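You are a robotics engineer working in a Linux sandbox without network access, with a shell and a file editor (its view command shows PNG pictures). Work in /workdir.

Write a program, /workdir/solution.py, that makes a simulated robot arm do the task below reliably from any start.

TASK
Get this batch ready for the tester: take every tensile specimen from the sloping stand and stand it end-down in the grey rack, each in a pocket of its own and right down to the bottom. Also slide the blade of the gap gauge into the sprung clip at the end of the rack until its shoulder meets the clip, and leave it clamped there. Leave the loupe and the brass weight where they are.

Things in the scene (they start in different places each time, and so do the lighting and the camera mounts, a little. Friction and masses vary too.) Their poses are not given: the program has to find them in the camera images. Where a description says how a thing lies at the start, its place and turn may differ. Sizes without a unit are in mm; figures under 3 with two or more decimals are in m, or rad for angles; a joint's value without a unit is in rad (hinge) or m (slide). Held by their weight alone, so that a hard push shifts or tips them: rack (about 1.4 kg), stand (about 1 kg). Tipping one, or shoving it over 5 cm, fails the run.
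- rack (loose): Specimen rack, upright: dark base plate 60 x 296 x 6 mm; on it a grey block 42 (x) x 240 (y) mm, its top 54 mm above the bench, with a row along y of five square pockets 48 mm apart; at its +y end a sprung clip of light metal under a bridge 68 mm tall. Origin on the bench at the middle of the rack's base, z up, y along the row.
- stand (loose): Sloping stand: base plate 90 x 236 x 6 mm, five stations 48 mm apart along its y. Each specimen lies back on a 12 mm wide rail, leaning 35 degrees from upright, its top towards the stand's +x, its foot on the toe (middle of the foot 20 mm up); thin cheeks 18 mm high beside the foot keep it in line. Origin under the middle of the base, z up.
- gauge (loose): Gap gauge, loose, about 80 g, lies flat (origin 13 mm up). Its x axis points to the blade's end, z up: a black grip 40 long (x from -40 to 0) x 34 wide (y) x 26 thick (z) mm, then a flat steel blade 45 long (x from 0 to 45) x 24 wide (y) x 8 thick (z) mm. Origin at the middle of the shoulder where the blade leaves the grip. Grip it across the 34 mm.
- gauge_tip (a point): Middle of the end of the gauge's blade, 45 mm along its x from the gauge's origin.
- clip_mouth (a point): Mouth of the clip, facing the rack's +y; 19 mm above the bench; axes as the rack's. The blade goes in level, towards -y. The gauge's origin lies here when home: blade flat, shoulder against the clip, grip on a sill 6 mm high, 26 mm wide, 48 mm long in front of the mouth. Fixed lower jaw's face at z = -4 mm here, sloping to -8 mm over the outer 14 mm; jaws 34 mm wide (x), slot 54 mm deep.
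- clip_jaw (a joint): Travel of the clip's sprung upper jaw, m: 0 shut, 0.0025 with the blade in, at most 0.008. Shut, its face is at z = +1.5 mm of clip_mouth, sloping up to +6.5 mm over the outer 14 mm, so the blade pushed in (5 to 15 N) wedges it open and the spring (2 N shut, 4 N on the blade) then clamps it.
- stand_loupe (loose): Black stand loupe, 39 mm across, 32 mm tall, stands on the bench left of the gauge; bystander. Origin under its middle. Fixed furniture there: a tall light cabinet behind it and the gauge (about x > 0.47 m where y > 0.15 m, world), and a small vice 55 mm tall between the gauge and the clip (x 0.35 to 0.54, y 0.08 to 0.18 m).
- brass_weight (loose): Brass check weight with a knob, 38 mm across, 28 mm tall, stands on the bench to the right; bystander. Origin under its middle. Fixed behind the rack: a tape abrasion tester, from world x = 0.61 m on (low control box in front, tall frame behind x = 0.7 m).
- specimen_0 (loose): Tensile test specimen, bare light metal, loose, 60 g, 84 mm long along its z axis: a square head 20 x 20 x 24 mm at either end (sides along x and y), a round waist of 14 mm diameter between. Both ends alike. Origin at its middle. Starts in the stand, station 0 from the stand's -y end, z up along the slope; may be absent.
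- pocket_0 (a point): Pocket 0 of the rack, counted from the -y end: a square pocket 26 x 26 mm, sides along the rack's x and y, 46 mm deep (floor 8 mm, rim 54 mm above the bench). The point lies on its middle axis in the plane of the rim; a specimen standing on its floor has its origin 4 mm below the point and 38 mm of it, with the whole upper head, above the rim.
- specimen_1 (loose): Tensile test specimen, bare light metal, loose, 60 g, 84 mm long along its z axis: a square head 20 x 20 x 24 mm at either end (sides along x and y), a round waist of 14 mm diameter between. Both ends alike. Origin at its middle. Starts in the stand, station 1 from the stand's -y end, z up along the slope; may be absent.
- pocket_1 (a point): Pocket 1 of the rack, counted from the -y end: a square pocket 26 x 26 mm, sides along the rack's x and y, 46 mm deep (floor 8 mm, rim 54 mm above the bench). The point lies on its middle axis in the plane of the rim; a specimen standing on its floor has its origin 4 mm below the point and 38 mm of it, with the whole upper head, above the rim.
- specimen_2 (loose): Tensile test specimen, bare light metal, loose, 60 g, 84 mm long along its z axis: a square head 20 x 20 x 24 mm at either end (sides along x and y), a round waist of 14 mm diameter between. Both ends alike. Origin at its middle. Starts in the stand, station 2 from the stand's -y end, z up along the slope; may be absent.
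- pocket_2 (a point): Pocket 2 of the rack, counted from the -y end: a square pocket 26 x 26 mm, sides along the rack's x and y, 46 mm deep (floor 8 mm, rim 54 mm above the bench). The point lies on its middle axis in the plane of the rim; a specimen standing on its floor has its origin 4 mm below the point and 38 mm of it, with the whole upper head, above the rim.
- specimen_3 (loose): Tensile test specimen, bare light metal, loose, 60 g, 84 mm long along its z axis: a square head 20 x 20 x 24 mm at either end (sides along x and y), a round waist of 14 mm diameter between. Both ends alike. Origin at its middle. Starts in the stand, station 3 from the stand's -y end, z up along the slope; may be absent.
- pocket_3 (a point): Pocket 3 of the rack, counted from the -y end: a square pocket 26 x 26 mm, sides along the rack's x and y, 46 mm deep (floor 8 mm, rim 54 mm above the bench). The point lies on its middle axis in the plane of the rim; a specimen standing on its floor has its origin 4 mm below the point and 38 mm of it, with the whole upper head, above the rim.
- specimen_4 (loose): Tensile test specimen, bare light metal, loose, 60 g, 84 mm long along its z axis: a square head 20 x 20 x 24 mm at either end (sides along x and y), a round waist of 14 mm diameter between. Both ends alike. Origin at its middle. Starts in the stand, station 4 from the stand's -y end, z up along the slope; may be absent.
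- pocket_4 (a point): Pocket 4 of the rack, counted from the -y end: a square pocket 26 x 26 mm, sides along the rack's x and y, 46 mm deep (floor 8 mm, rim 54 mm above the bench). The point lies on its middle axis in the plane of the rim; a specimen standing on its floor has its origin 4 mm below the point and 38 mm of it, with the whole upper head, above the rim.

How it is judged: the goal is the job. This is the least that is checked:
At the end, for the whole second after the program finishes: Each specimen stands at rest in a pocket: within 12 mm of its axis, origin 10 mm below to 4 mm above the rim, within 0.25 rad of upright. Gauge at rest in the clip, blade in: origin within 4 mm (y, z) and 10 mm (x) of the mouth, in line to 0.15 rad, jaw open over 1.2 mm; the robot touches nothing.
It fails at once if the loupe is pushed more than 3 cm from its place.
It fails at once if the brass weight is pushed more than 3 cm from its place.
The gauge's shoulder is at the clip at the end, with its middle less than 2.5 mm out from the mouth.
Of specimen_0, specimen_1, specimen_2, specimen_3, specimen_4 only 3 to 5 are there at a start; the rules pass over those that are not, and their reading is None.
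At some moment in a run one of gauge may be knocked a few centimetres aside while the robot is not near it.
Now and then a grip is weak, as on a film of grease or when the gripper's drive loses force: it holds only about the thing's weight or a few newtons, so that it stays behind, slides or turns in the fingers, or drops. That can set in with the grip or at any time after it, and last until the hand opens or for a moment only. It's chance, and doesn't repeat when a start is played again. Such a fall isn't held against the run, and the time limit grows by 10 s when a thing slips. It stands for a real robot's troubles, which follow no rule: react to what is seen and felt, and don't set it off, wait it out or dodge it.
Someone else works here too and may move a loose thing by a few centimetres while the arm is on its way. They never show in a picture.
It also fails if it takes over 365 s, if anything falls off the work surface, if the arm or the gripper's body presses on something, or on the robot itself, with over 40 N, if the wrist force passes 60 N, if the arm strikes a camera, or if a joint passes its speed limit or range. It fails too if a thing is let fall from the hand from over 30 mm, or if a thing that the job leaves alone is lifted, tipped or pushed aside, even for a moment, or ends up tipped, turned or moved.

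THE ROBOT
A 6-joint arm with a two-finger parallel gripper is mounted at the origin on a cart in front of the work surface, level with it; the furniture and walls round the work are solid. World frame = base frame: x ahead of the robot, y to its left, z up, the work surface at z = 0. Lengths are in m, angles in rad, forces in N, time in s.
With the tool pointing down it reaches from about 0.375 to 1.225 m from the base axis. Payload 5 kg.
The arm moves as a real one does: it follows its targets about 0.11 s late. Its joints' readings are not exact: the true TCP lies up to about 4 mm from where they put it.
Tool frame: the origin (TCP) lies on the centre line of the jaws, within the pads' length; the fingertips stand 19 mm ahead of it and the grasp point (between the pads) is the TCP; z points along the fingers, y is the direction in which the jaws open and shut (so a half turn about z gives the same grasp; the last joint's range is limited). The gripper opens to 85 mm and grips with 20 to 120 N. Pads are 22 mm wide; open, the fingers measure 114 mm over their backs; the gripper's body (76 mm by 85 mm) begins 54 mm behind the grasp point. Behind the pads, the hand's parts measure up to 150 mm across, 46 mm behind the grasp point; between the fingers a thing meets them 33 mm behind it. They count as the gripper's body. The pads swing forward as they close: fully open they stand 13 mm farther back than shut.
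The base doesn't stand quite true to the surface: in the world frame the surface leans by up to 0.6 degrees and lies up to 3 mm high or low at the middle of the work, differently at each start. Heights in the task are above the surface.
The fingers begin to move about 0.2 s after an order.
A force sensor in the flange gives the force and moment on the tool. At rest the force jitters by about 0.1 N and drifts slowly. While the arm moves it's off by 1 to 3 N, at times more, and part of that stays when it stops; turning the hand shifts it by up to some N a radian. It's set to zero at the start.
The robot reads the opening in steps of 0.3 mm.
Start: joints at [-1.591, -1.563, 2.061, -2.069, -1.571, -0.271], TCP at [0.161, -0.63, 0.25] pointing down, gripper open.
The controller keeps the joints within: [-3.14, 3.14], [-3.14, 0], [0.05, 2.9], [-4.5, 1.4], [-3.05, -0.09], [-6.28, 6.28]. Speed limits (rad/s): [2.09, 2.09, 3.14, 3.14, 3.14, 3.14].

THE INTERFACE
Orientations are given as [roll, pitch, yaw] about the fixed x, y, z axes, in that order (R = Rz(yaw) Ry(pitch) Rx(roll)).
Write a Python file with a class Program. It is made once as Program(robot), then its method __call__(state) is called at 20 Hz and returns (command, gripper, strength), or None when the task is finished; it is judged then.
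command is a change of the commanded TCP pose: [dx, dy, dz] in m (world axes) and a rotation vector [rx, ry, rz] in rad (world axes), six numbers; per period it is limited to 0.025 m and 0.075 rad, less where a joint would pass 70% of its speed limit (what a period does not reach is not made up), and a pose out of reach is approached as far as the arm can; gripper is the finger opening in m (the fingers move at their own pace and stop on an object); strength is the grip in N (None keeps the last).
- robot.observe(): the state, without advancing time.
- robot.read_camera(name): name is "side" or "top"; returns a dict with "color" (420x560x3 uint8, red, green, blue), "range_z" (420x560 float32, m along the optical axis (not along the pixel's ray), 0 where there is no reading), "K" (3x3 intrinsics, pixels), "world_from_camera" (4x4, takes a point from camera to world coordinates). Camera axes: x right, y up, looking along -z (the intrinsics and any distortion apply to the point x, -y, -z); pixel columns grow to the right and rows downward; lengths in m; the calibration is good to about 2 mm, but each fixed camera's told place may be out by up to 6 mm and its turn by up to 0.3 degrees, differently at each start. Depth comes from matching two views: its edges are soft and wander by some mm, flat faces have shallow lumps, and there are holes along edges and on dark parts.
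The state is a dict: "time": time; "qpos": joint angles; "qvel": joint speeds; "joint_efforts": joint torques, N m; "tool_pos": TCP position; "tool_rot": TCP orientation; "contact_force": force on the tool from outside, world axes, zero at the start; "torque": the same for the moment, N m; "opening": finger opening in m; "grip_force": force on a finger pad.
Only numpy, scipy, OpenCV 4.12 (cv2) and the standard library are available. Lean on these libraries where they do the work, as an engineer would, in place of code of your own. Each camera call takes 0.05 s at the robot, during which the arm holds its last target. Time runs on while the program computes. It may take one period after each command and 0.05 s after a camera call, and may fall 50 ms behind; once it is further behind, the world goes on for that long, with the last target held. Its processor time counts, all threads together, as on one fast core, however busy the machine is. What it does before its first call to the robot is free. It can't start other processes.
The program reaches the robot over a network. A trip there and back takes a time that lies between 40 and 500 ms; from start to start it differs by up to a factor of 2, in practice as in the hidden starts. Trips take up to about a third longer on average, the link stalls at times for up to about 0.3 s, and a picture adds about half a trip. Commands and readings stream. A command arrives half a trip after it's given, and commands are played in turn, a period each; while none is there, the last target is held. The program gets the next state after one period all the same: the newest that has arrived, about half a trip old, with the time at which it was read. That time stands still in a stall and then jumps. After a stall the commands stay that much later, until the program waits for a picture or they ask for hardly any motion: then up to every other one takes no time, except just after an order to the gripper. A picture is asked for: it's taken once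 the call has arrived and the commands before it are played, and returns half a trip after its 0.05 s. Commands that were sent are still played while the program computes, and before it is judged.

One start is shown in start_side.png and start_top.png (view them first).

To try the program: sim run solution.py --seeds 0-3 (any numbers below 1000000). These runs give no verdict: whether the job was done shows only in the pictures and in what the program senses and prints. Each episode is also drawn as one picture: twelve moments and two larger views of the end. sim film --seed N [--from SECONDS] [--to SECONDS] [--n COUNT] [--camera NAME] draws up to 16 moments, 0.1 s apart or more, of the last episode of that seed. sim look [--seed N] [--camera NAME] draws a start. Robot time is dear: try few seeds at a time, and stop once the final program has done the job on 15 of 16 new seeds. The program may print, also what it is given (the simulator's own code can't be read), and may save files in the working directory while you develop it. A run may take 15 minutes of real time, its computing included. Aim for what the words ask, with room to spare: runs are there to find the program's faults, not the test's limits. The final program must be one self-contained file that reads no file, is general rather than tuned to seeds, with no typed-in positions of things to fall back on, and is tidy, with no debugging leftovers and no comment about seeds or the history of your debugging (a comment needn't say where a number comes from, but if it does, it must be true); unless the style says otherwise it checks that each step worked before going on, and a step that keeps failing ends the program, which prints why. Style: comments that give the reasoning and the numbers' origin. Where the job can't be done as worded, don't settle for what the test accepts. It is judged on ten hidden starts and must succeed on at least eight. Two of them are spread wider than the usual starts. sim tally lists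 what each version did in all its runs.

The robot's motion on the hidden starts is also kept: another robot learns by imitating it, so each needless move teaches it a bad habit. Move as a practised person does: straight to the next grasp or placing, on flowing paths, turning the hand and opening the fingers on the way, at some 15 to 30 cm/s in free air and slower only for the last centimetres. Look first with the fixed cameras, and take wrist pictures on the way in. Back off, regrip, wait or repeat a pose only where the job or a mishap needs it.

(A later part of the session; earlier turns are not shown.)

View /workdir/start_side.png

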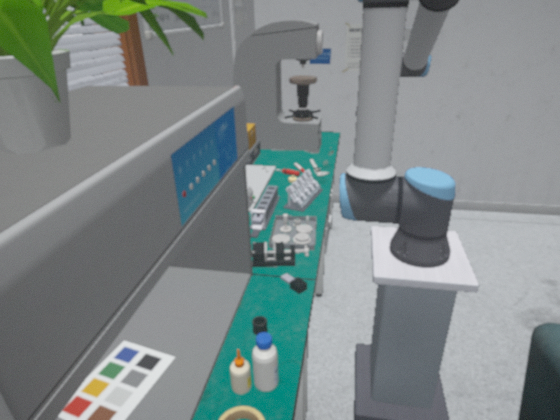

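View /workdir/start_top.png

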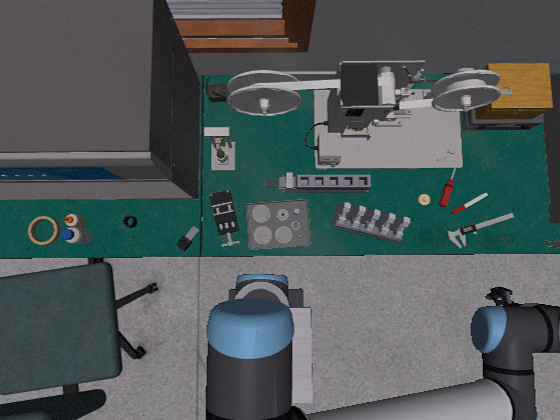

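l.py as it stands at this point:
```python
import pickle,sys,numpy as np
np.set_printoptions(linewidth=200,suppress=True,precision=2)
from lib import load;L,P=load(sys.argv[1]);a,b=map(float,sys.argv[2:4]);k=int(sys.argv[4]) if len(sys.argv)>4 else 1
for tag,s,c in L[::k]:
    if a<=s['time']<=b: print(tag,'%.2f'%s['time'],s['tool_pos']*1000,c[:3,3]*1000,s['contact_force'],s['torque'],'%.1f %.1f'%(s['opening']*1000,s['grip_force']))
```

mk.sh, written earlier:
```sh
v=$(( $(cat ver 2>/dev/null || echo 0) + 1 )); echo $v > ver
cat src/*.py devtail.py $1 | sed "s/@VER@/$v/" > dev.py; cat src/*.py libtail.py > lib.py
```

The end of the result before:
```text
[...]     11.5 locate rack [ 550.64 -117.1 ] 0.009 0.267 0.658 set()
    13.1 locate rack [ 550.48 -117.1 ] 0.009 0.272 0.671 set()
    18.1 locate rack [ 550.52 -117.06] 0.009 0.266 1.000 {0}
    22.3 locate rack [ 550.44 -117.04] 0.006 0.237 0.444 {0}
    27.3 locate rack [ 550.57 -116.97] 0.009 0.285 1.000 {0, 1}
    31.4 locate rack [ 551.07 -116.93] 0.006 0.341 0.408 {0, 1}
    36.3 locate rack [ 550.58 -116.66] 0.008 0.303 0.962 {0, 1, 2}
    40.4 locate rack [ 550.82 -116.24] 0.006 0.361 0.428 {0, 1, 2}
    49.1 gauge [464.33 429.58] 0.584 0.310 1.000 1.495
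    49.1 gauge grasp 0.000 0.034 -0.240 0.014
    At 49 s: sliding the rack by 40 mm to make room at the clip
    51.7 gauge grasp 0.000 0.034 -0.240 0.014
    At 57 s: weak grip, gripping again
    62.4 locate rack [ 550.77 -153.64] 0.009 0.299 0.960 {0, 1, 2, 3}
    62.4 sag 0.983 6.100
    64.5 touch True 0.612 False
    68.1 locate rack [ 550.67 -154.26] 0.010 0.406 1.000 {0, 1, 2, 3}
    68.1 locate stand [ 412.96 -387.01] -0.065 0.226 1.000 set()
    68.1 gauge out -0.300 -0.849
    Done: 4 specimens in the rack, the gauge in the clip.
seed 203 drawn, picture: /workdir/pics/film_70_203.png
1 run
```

```bash
cd /workdir; export OMP_NUM_THREADS=1; grep -E "TAG in|hang" logs/r0961_22.txt; python3 l.py 0961_22 37.5 49 8 | cut -c1-150; md5sum solution.py; sim run solution.py --seeds 300-305 2>&1 | cut -c1-200 | grep -v drawn
```

```text
9.0 TAG inhand False
9.5    hang 4.764 2.186 4 4
9.5 TAG insert
12.3 TAG inhand False
13.1    hang 5.615 -1.183 8 -2
13.1 TAG insert
21.4 TAG inhand False
22.3    hang 10.903 6.306 6 10
22.3 TAG insert
30.6 TAG inhand False
31.4    hang 11.029 9.801 2 4
31.4 TAG insert
39.6 TAG inhand False
40.4    hang 12.312 11.623 2 2
40.4 TAG insert
61.9 TAG ingauge False
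carry 37.63 [ 440.4 -296.5   83.8] [ 440.4 -296.5   83.8] [ 2.  -1.  -0.6] [-0.  -1.1 -0.1] 34.0 0.0
carry 38.02 [ 440.4 -296.5   83.8] [ 445.6 -296.8   91.3] [ 2.4 -1.   0.5] [-0.  -1.  -0.1] 19.6 26.0
carry 38.43 [ 450.2 -297.    97.9] [ 487.8 -299.3  151.6] [ 1.  -2.1 -1. ] [-0.1 -1.1 -0. ] 19.6 25.8
carry 38.83 [ 497.8 -298.2  165. ] [ 524.1 -240.1  186.5] [ 3.  -2.6 -1.7] [-0.2 -1.2  0. ] 19.6 25.8
carry 39.23 [ 527.9 -222.1  186.4] [ 544.6 -138.1  186.9] [ 5.  -2.3 -1.9] [ 0.  -0.7 -0.1] 19.6 25.9
inhand 39.63 [ 547.9 -122.2  186.8] [552.7 -97.5 187.1] [ 2.7 -0.1  1. ] [ 0.2 -0.  -0.1] 19.6 25.9
insert 40.78 [552.7 -97.5 186.9] [553.2 -97.6 167.6] [ 4.2 -1.7 -0.4] [ 0.1  0.1 -0.1] 19.6 28.0
insert 41.15 [553.3 -97.7 160.7] [553.4 -97.8 138.2] [ 4.6 -1.1  0. ] [ 0.1  0.1 -0.1] 19.6 28.0
insert 41.58 [553.4 -97.8 140.4] [553.4 -97.8 137.6] [ 4.2 -0.8  0.2] [ 0.1  0.1 -0.1] 19.6 28.0
insert 41.98 [553.3 -97.8 137.2] [553.4 -97.8 135.2] [ 4.  -1.  -0.6] [ 0.1  0.1 -0.1] 19.6 28.0
insert 42.37 [553.3 -97.8 134.8] [553.4 -97.9 132.8] [ 4.9 -0.8  0.4] [ 0.1  0.1 -0.1] 19.6 28.0
insert 42.78 [553.3 -97.8 132.3] [553.4 -97.9 130.3] [ 4.3 -1.1 -0.8] [ 0.1  0.2 -0.1] 19.6 28.0
insert 43.17 [553.3 -97.8 130.1] [553.4 -97.9 128.1] [ 4.5 -1.1 -0.5] [ 0.1  0.2 -0.1] 19.6 28.0
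insert 43.58 [553.3 -97.8 127.8] [553.4 -97.9 125.8] [ 4.3 -1.7  0.1] [ 0.1  0.1 -0.1] 19.6 28.0
insert 43.98 [553.3 -97.9 125.5] [553.4 -97.9 123.5] [ 4.  -1.1 -0.5] [ 0.1  0.1 -0.1] 19.6 28.0
insert 44.38 [553.3 -97.9 123.2] [553.4 -97.9 121.2] [ 4.3 -1.7 -0.4] [ 0.1  0.1 -0.1] 19.6 28.0
insert 44.77 [553.3 -97.9 121. ] [553.4 -97.9 119. ] [ 4.6 -1.3 -0.3] [ 0.1  0.2 -0.1] 19.6 28.0
insert 45.18 [553.3 -97.9 118.7] [553.4 -97.9 117.1] [ 4.3 -1.5 -0.4] [ 0.1  0.1 -0.1] 19.6 28.0
insert 45.58 [553.4 -97.9 116.4] [553.4 -98.  106.9] [ 4.9 -1.7  0. ] [ 0.1  0.2 -0.1] 19.6 28.0
insert 45.98 [553.3 -98.  106. ] [553.4 -98.  101.6] [ 5.2 -1.  -0.1] [ 0.1  0.2 -0.1] 19.6 28.0
insert 46.38 [553.3 -98.  101.6] [553.4 -98.1  99.6] [ 3.9 -1.  -0.5] [ 0.1  0.1 -0.1] 19.6 28.0
insert 46.78 [553.3 -98.   99.6] [553.4 -98.1  97.6] [ 4.1 -0.8  0.1] [ 0.1  0.1 -0.1] 19.6 28.0
insert 47.18 [553.3 -98.   97.4] [553.4 -98.1  95.4] [ 3.9 -1.3  0.2] [ 0.1  0.1 -0.1] 19.6 28.0
insert 47.58 [553.3 -98.   95.2] [553.4 -98.1  93.2] [ 4.3 -1.3 -0.3] [ 0.1  0.1 -0.1] 19.6 28.0
insert 47.98 [553.3 -98.1  92.8] [553.4 -98.1  90.8] [ 4.1 -1.3 -0.3] [ 0.1  0.1 -0.1] 19.6 28.0
insert 48.38 [553.3 -98.1  90.5] [553.4 -98.1  88.5] [ 4.2 -1.2 -0. ] [ 0.1  0.2 -0.1] 19.6 28.0
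insert 48.77 [553.6 -98.2  88.5] [553.4 -98.2  88.6] [ 2.3 -0.3 10.6] [ 0.3  0.6 -0.1] 19.6 29.5
ee3d01d702ff89b1c2b0e5c1b6ba6657  solution.py
seed 300: stopped at 53.08 s: the force at the wrist passed 60 N (53.08 s, 0.79 s of it while the program computed)
  peaks (forces smoothed over 0.04 s; joint_speed as a share of its limit): {'wrist_N': 78.18, 'joint_speed': 0.31}; upsets: ['rack was moved 15 mm at 3.0 s']
seed 301: ran (42.46 s, 1.34 s of it while the program computed)
  peaks (forces smoothed over 0.04 s; joint_speed as a share of its limit): {'wrist_N': 23.76, 'joint_speed': 0.3}; upsets: ['rack was moved 23 mm at 6.4 s']
  printed:
    Done: 3 specimens in the rack, the gauge in the clip.
seed 302: ran (66.63 s, 1.86 s of it while the program computed)
  peaks (forces smoothed over 0.04 s; joint_speed as a share of its limit): {'wrist_N': 21.72, 'joint_speed': 0.31}; upsets: ['rack was moved 35 mm at 6.6 s']
  printed:
    At 38 s: weak grip, gripping again
    At 58 s: the gauge is not home in the clip
    Done: 5 specimens in the rack, the gauge in the clip.
seed 303: ran (67.82 s, 1.35 s of it while the program computed)
  peaks (forces smoothed over 0.04 s; joint_speed as a share of its limit): {'wrist_N': 25.09, 'joint_speed': 0.31}; upsets: ['gauge knocked at 65.5 s']
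  printed:
    At 11 s: the specimen did not go in
    At 14 s: the specimen did not go in
    At 45 s: weak grip, gripping again
    Done: 4 specimens in the rack, the gauge in the clip.
seed 304: stopped at 45.54 s: the force at the wrist passed 60 N (45.54 s, 0.85 s of it while the program computed)
  peaks (forces smoothed over 0.04 s; joint_speed as a share of its limit): {'wrist_N': 66.26, 'joint_speed': 0.31}
  printed:
    At 40 s: weak grip, gripping again
seed 305: stopped at 57.45 s: the force at the wrist passed 60 N (57.45 s, 1.2 s of it while the program computed)
  peaks (forces smoothed over 0.04 s; joint_speed as a share of its limit): {'wrist_N': 60.15, 'joint_speed': 0.31}; upsets: ['rack was moved 32 mm at 6.7 s', 'gauge knocked at 14.9 s']
  printed:
    At 22 s: weak grip, gripping again
    At 45 s: sliding the rack by 40 mm to make room at the clip
    At 52 s: weak grip, gripping again
6 run
```

```bash
cd /workdir; export OMP_NUM_THREADS=1; cat >> devtail.py <<'E'
Base1=Program
class Program(Base1):
    def __call__(s,st):
        c=Base1.__call__(s,st)
        if DEV['tag'] in('gcarry','ingauge','touch','gauge') and s.log: pickle.dump((s.log,[]),s.f);s.log=[];s.f.flush()
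        return c
E
sh mk.sh; sim run dev.py --seeds 300,304 2>&1 | cut -c1-200; v=$(cat ver); for f in logs/*_$v.pkl; do python3 - <<E
from lib import *
L,P=load('$f')
for g,s,c in L[-24::2]: print(g,'%.2f %.1f %.1f'%(s['time'],s['opening']*1e3,s['grip_force']),s['tool_pos']*1e3,c[:3,3]*1e3,s['contact_force'])
E
done
```

```text
seed 300: stopped at 62.60 s: the force at the wrist passed 60 N (62.6 s, 0.91 s of it while the program computed)
  peaks (forces smoothed over 0.04 s; joint_speed as a share of its limit): {'wrist_N': 61.51, 'joint_speed': 0.31}; upsets: ['rack was moved 15 mm at 3.0 s']
  printed:
    /workdir/logs/r4498_23.pkl
    0.3 locate stand [ 406.78 -285.4 ] -0.097 0.217 1.000 {0, 1, 2, 3, 4}
    0.3 locate rack [ 539.17 -348.74] 0.039 0.172 1.000 set()
    0.3 gauge [371.45 264.77] -0.140 0.176 1.000 3.032
    4.1 locate rack [ 525.44 -355.22] 0.038 0.201 0.628 set()
    At 47 s: weak grip, gripping again
    53.7 gauge grasp 0.000 0.034 0 0.014
seed 304: stopped at 43.88 s: the force at the wrist passed 60 N (43.88 s, 0.97 s of it while the program computed)
  peaks (forces smoothed over 0.04 s; joint_speed as a share of its limit): {'wrist_N': 64.8, 'joint_speed': 0.31}
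  printed:
    /workdir/logs/r0740_23.pkl
    0.2 locate stand [ 407.88 -389.54] -0.135 0.185 1.000 {0, 2, 3, 4}
    0.2 locate rack [ 536.01 -335.53] 0.039 0.188 1.000 set()
    0.2 gauge [377.13 418.17] -0.563 0.146 1.000 0.686
    34.2 gauge grasp 0.000 0.034 0 0.014
seed 300 drawn, picture: /workdir/pics/film_78_300.png
seed 304 drawn, picture: /workdir/pics/film_78_304.png
2 run
gcarry 42.31 33.2 39.3 [482.3 -24.3  97.3] [521.8 -97.2  91.4] [ 0.  -0.3  0.2]
gcarry 42.41 33.2 39.3 [494.7 -47.1  95.5] [ 526.6 -106.    90.7] [-0.3  0.5 -1.4]
gcarry 42.52 33.2 39.3 [508.  -71.5  93.5] [ 527.4 -107.4   90.6] [ 0.2 -1.5 -0.5]
ingauge 42.62 33.2 39.3 [518.6 -91.   92. ] [ 527.4 -107.4   90.6] [ 1.   0.1 -1.1]
ingauge 42.72 33.2 39.3 [ 524.8 -102.6   91. ] [ 527.4 -107.4   90.4] [-0.7 -0.4 -0.7]
ingauge 43.12 33.2 39.3 [ 527.3 -107.4   90.5] [ 527.3 -107.4   86.9] [-1.4  0.4 -1.1]
ingauge 43.22 33.2 39.3 [ 527.3 -107.4   90.5] [ 527.3 -107.3   77.5] [-1.1  0.7 -1. ]
ingauge 43.32 33.2 39.3 [ 527.3 -107.4   90.2] [ 527.2 -107.2   64.7] [-1.2  0.8 -0.4]
ingauge 43.42 33.2 39.3 [ 527.5 -107.4   86.6] [ 527.1 -107.1   51.7] [-1.  -0.4  0.6]
ingauge 43.52 33.2 39.3 [ 527.5 -107.4   78.1] [ 527.1 -107.    39.7] [-1.5 -1.1  0.8]
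ingauge 43.62 33.2 39.3 [ 527.3 -107.3   66.3] [ 527.  -107.    31.7] [-0.2  0.3 -0.4]
ingauge 43.73 33.2 39.3 [ 527.2 -107.2   54.2] [ 527.  -107.    27.9] [-1.5  0.3 -0.3]
gcarry 60.83 33.2 39.7 [468.9 -17.8  97.5] [ 510.2 -107.5   91.7] [ 0.3  0.8 -2. ]
gcarry 60.92 33.2 39.7 [479.8 -41.3  96. ] [ 514.8 -117.5   91.1] [-0.5 -0.3 -0.4]
gcarry 61.02 33.2 39.7 [490.7 -64.9  94.5] [ 515.6 -119.2   91. ] [ 0.7  1.1 -2. ]
ingauge 61.12 33.2 39.7 [500.5 -86.   93.2] [ 515.6 -119.2   91. ] [ 1.2  0.4 -2.1]
ingauge 61.21 33.2 39.7 [ 508.6 -103.7   92.1] [ 515.6 -119.2   90.8] [ 1.  -1.1 -1.1]
ingauge 61.83 33.2 39.7 [ 515.6 -119.1   91. ] [ 515.6 -119.2   87.3] [-0.5  0.4 -0.3]
ingauge 61.92 33.2 39.7 [ 515.5 -119.1   91. ] [ 515.6 -119.2   77.9] [-0.8  0.2 -0.4]
ingauge 62.02 33.2 39.7 [ 515.6 -119.2   90.9] [ 515.7 -119.1   65.1] [-0.5  0.2 -0.3]
ingauge 62.12 33.2 39.7 [ 515.6 -119.2   89.8] [ 515.7 -119.1   52.1] [-0.6 -0.3 -0.2]
ingauge 62.23 33.2 39.7 [ 515.8 -119.2   85.3] [ 515.8 -119.1   40.1] [-0.9  1.   1.4]
ingauge 62.32 33.2 39.7 [ 515.9 -119.2   76.7] [ 515.8 -119.1   32.1] [-0.3  0.7  0.3]
ingauge 62.42 33.2 39.7 [ 515.8 -119.2   64.5] [ 515.8 -119.1   28.3] [ 0.9 -0.9  0.1]
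```

```bash
cd /workdir; export OMP_NUM_THREADS=1; python3 - <<'E'
from lib import *
ims=[]
for f in ('4498_23','0740_23'):
  L,P=load(f);p=pic(P[0]);p.T=[r for r in P[1:] if r[1]=='top'][0][3];H=Heights(p)
  if f[0]=='4':
    ys=np.arange(.1,-.2,-.008);print('   ',' '.join('%3d'%(y*1e3) if y>0 else '%3d'%(-y*1e3) for y in ys))
    for x in np.arange(.58,.44,-.008): print('%3d'%(x*1e3),' '.join('%3d'%(1e3*H.map[H.cells(np.array([[x,y,0]]))][0]) for y in ys))
  u,v=p.project(np.array([.5,-.12,0]))[0].astype(int)
  ims.append(cv2.resize(np.clip(p.color[v-50:v+45,u-60:u+60,::-1]*1.3,0,255).astype(np.uint8),None,fx=7,fy=7,interpolation=cv2.INTER_CUBIC))
s=pic(P[1]);u,v=s.project(np.array([.5,-.1,0]))[0].astype(int)
ims.append(cv2.resize(np.clip(s.color[v-40:v+40,u-30:u+50,::-1]*1.3,0,255).astype(np.uint8),None,fx=9,fy=9,interpolation=cv2.INTER_CUBIC))
sheet(ims)
E
```

View /workdir/top.png

```bash
cd /workdir; ls -t pics | head -12; python3 -c "
import cv2,glob
f=sorted(glob.glob('pics/film_*_305.png'))[-1];im=cv2.imread(f);cv2.imwrite('side.png',cv2.resize(im[780:980,180:480],None,fx=4,fy=4,interpolation=cv2.INTER_CUBIC))"
```

View /workdir/side.png

```text
    100  92  83  75  67  59  51  43  35  27  19  11   3   4  12  20  28  36  44  52  60  68  76  84  92 100 108 116 124 132 140 148 156 164 172 180 188 196
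580   0   0   0   0   0   0   0   0   0   0   0   0   0   0   0   0   0   0   0   0   0   0   0   0   0   0   0   0   0   0   0   0   0   0   0   0   0   0
572   0   0   0   0   0   0   0   0   0   0   0   0   0   0   0   0   0   0   0   0   0   0   0   0   0   0   0   0   0   0   0   0   0   0   0   0   0   0
564   0   0   0   0   0   0   0   0   0   0   0   0   0   0   0   0   0   0   0   0   0   0   0   0   0   0   0   0   0   0   0   0   0   0   0   0   0  14
555   0   0   0   0   0   0   0   0   0   0   0   0   0   0   0   0   0   0   0   0   0   0   0   0   0   0   0   0   0   0   0   0   0   0   0   0   9  37
547   0   0   0   0   0   0   0   0   0   0   0   0   0   0   0   0   0   0   0   0   0   0   0   0   0   0   0   0   0   0   0   0   0   0   0   0  12  42
539   0   0   0   0   0   0   0   0   0   0   0   0   0   0   0   0   0   0   0   0   0   0   0   0   0   0   0   0   0   0   0   0   0   0   0   8  33  43
531  15   0   0   0   0   0   0   0   0   0   0   0   0   0   0   0   0   0   0   0   0   0   0   0   0   0   0   0   0   0   0   0   0   0   7   7  32  41
523  25   0   0   0   0   0   0   0   0   0   0   0   0   0   0   0   0   0   0   0   0   0   0   0   0   0   0   0   0   0   0   7   0   0   0   0  14  38
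515  29   0   0   0   0   0   0   0   0   0   0   0   0   0   0   0   0   0   0   0   0   0   0   0   0   0   0   8   0   0   0   0   0   0   0   0   0   0
507  36   0   0   0   0   0   0   0   0   0   0   0   0   0   0   7   0   0   0   9  11   7   7   0   0   7   9   7   7   7   8   7   0   0   0   0   0   0
499  31   0   0   0   0   0   9   9   0   0   0   0   0   0   0   7   0   7   7   7   7   0   0   0   0   0   0   0   0   0   0   8   0   0   0   0   0   0
491  16   0   0   0   0   0   9   0   0   0   8  11  10  10   0   0   0   0   0   0   0   0   0   0   0   0   0   0   0   0   0   7   0   0   0   0   0   0
483  17   0   0   0   0   0   0   0   0   8  12  12  13  13  13   0   0   0   0   0   0   0   0   0   0   0  20  20   7   0   0   0   0   0   0   0   0   0
475  30  20   0   0   0   0   0   0   0  13  16  16  13  13  15   9   0   0   0   8  10  11  10   9   0   0  23  31  14   0   0   0   0   0   0   0   0   0
467  47  36   0   0   0   0   0   0   7  14  17  15  15  15  15  12   0   0   0  11  13  16  15  12   0   0  37  44  16   0   0   0   0   0   0   0   0  11
459  52  43   8   0   0   0   0   0   0  13  13  15  16  19  15  13   8   0   0  12  15  16  17  14   0   0  20  20   0   0   0   0   0   0   0   0  30  39
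451  54  56  11   0   0   0   8   0   0  10  13  14  14  17  17  12   9   0   0   9  11  13  15  12   7   0   0   0   0   0   0   0   0   0   0   9  69  65
443  54  47  13   0   0   0   9   0   0  10  12  13  17  16  14   8   0   0   0   0   0   9   0   9   0   0   0   0   0   0   0   0   0   0   0  71  86  68
```

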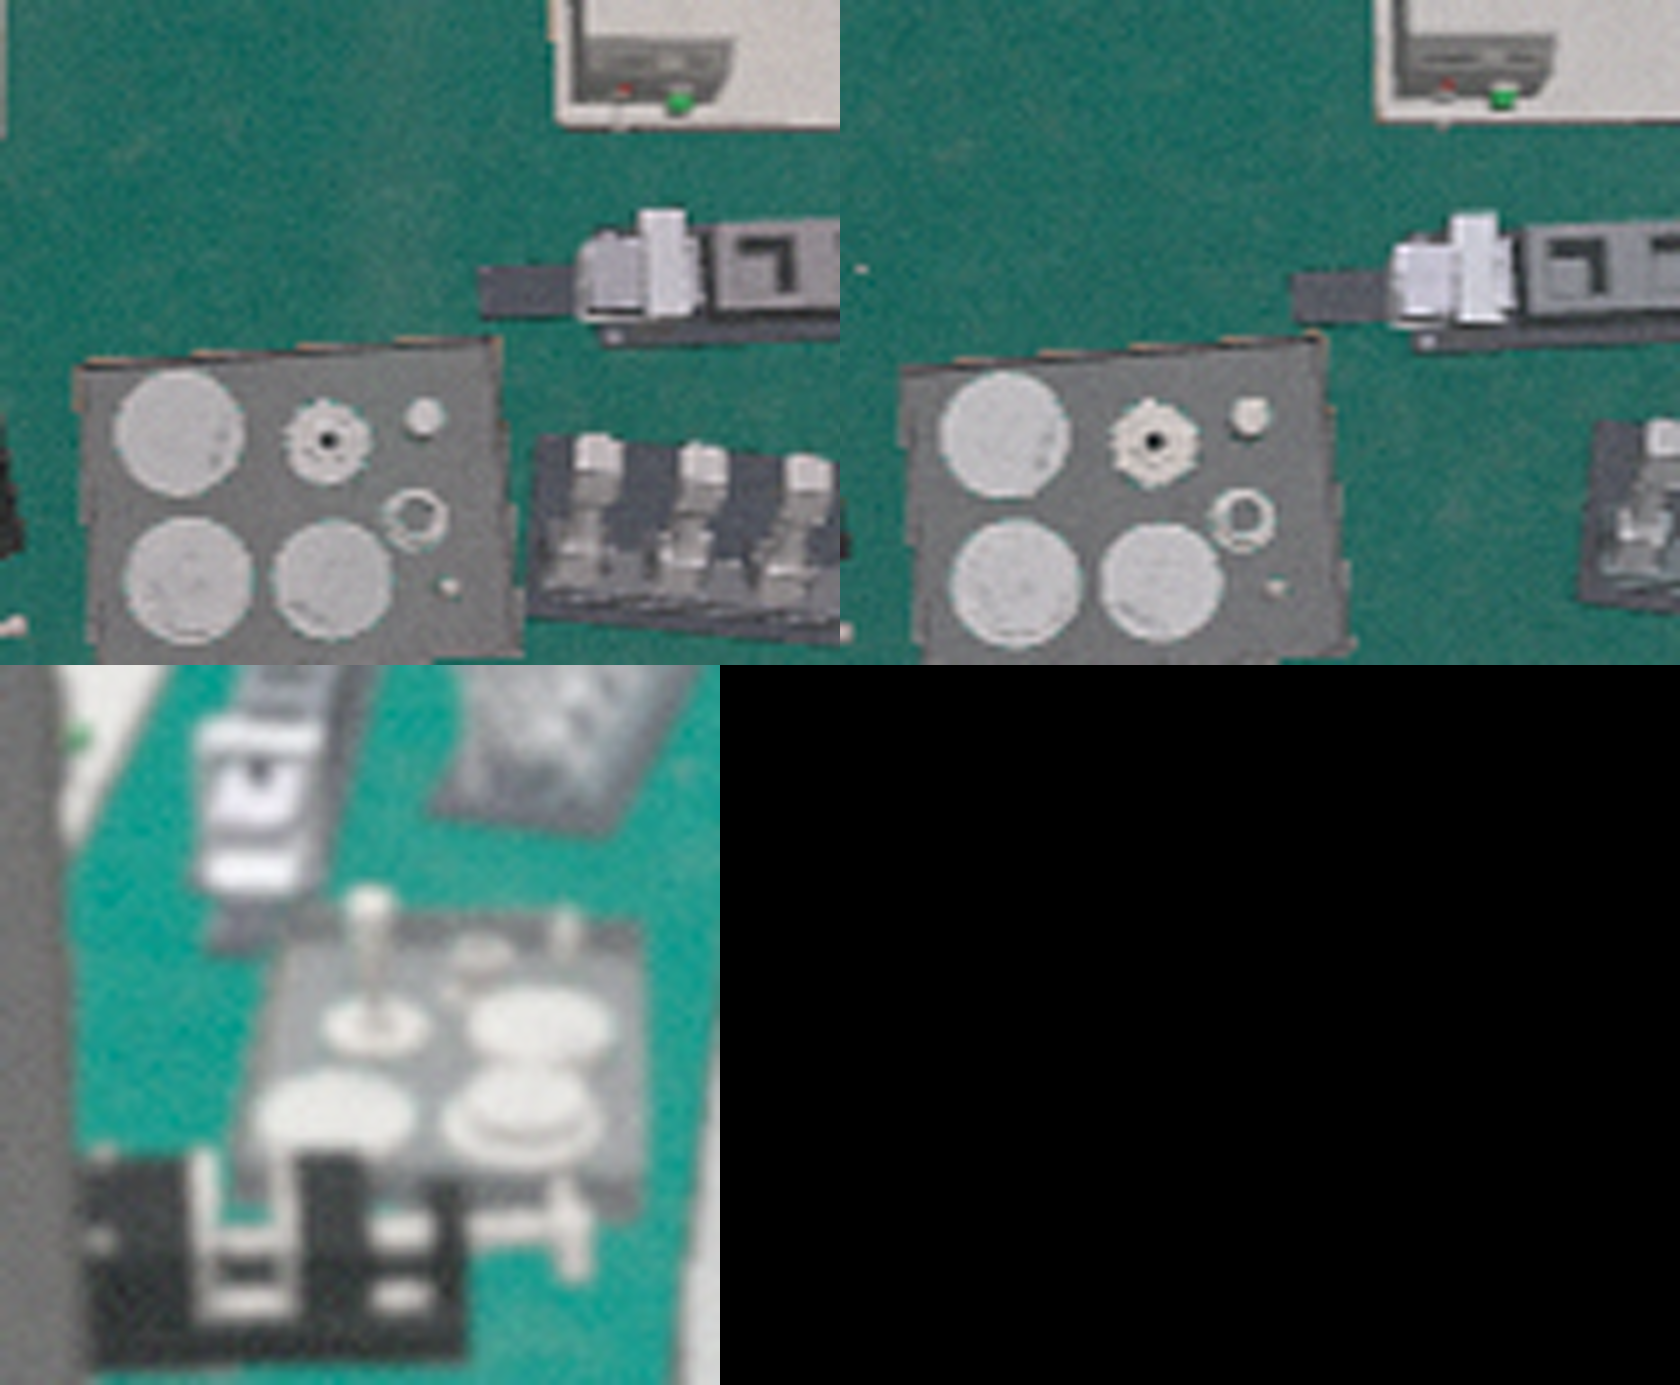

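```text
film_78_304.png
film_78_300.png
film_76_305.png
film_76_304.png
film_76_303.png
film_76_302.png
film_76_301.png
film_76_300.png
film_70_203.png
film_69_203.png
film_68_203.png
part_1_203.png
```

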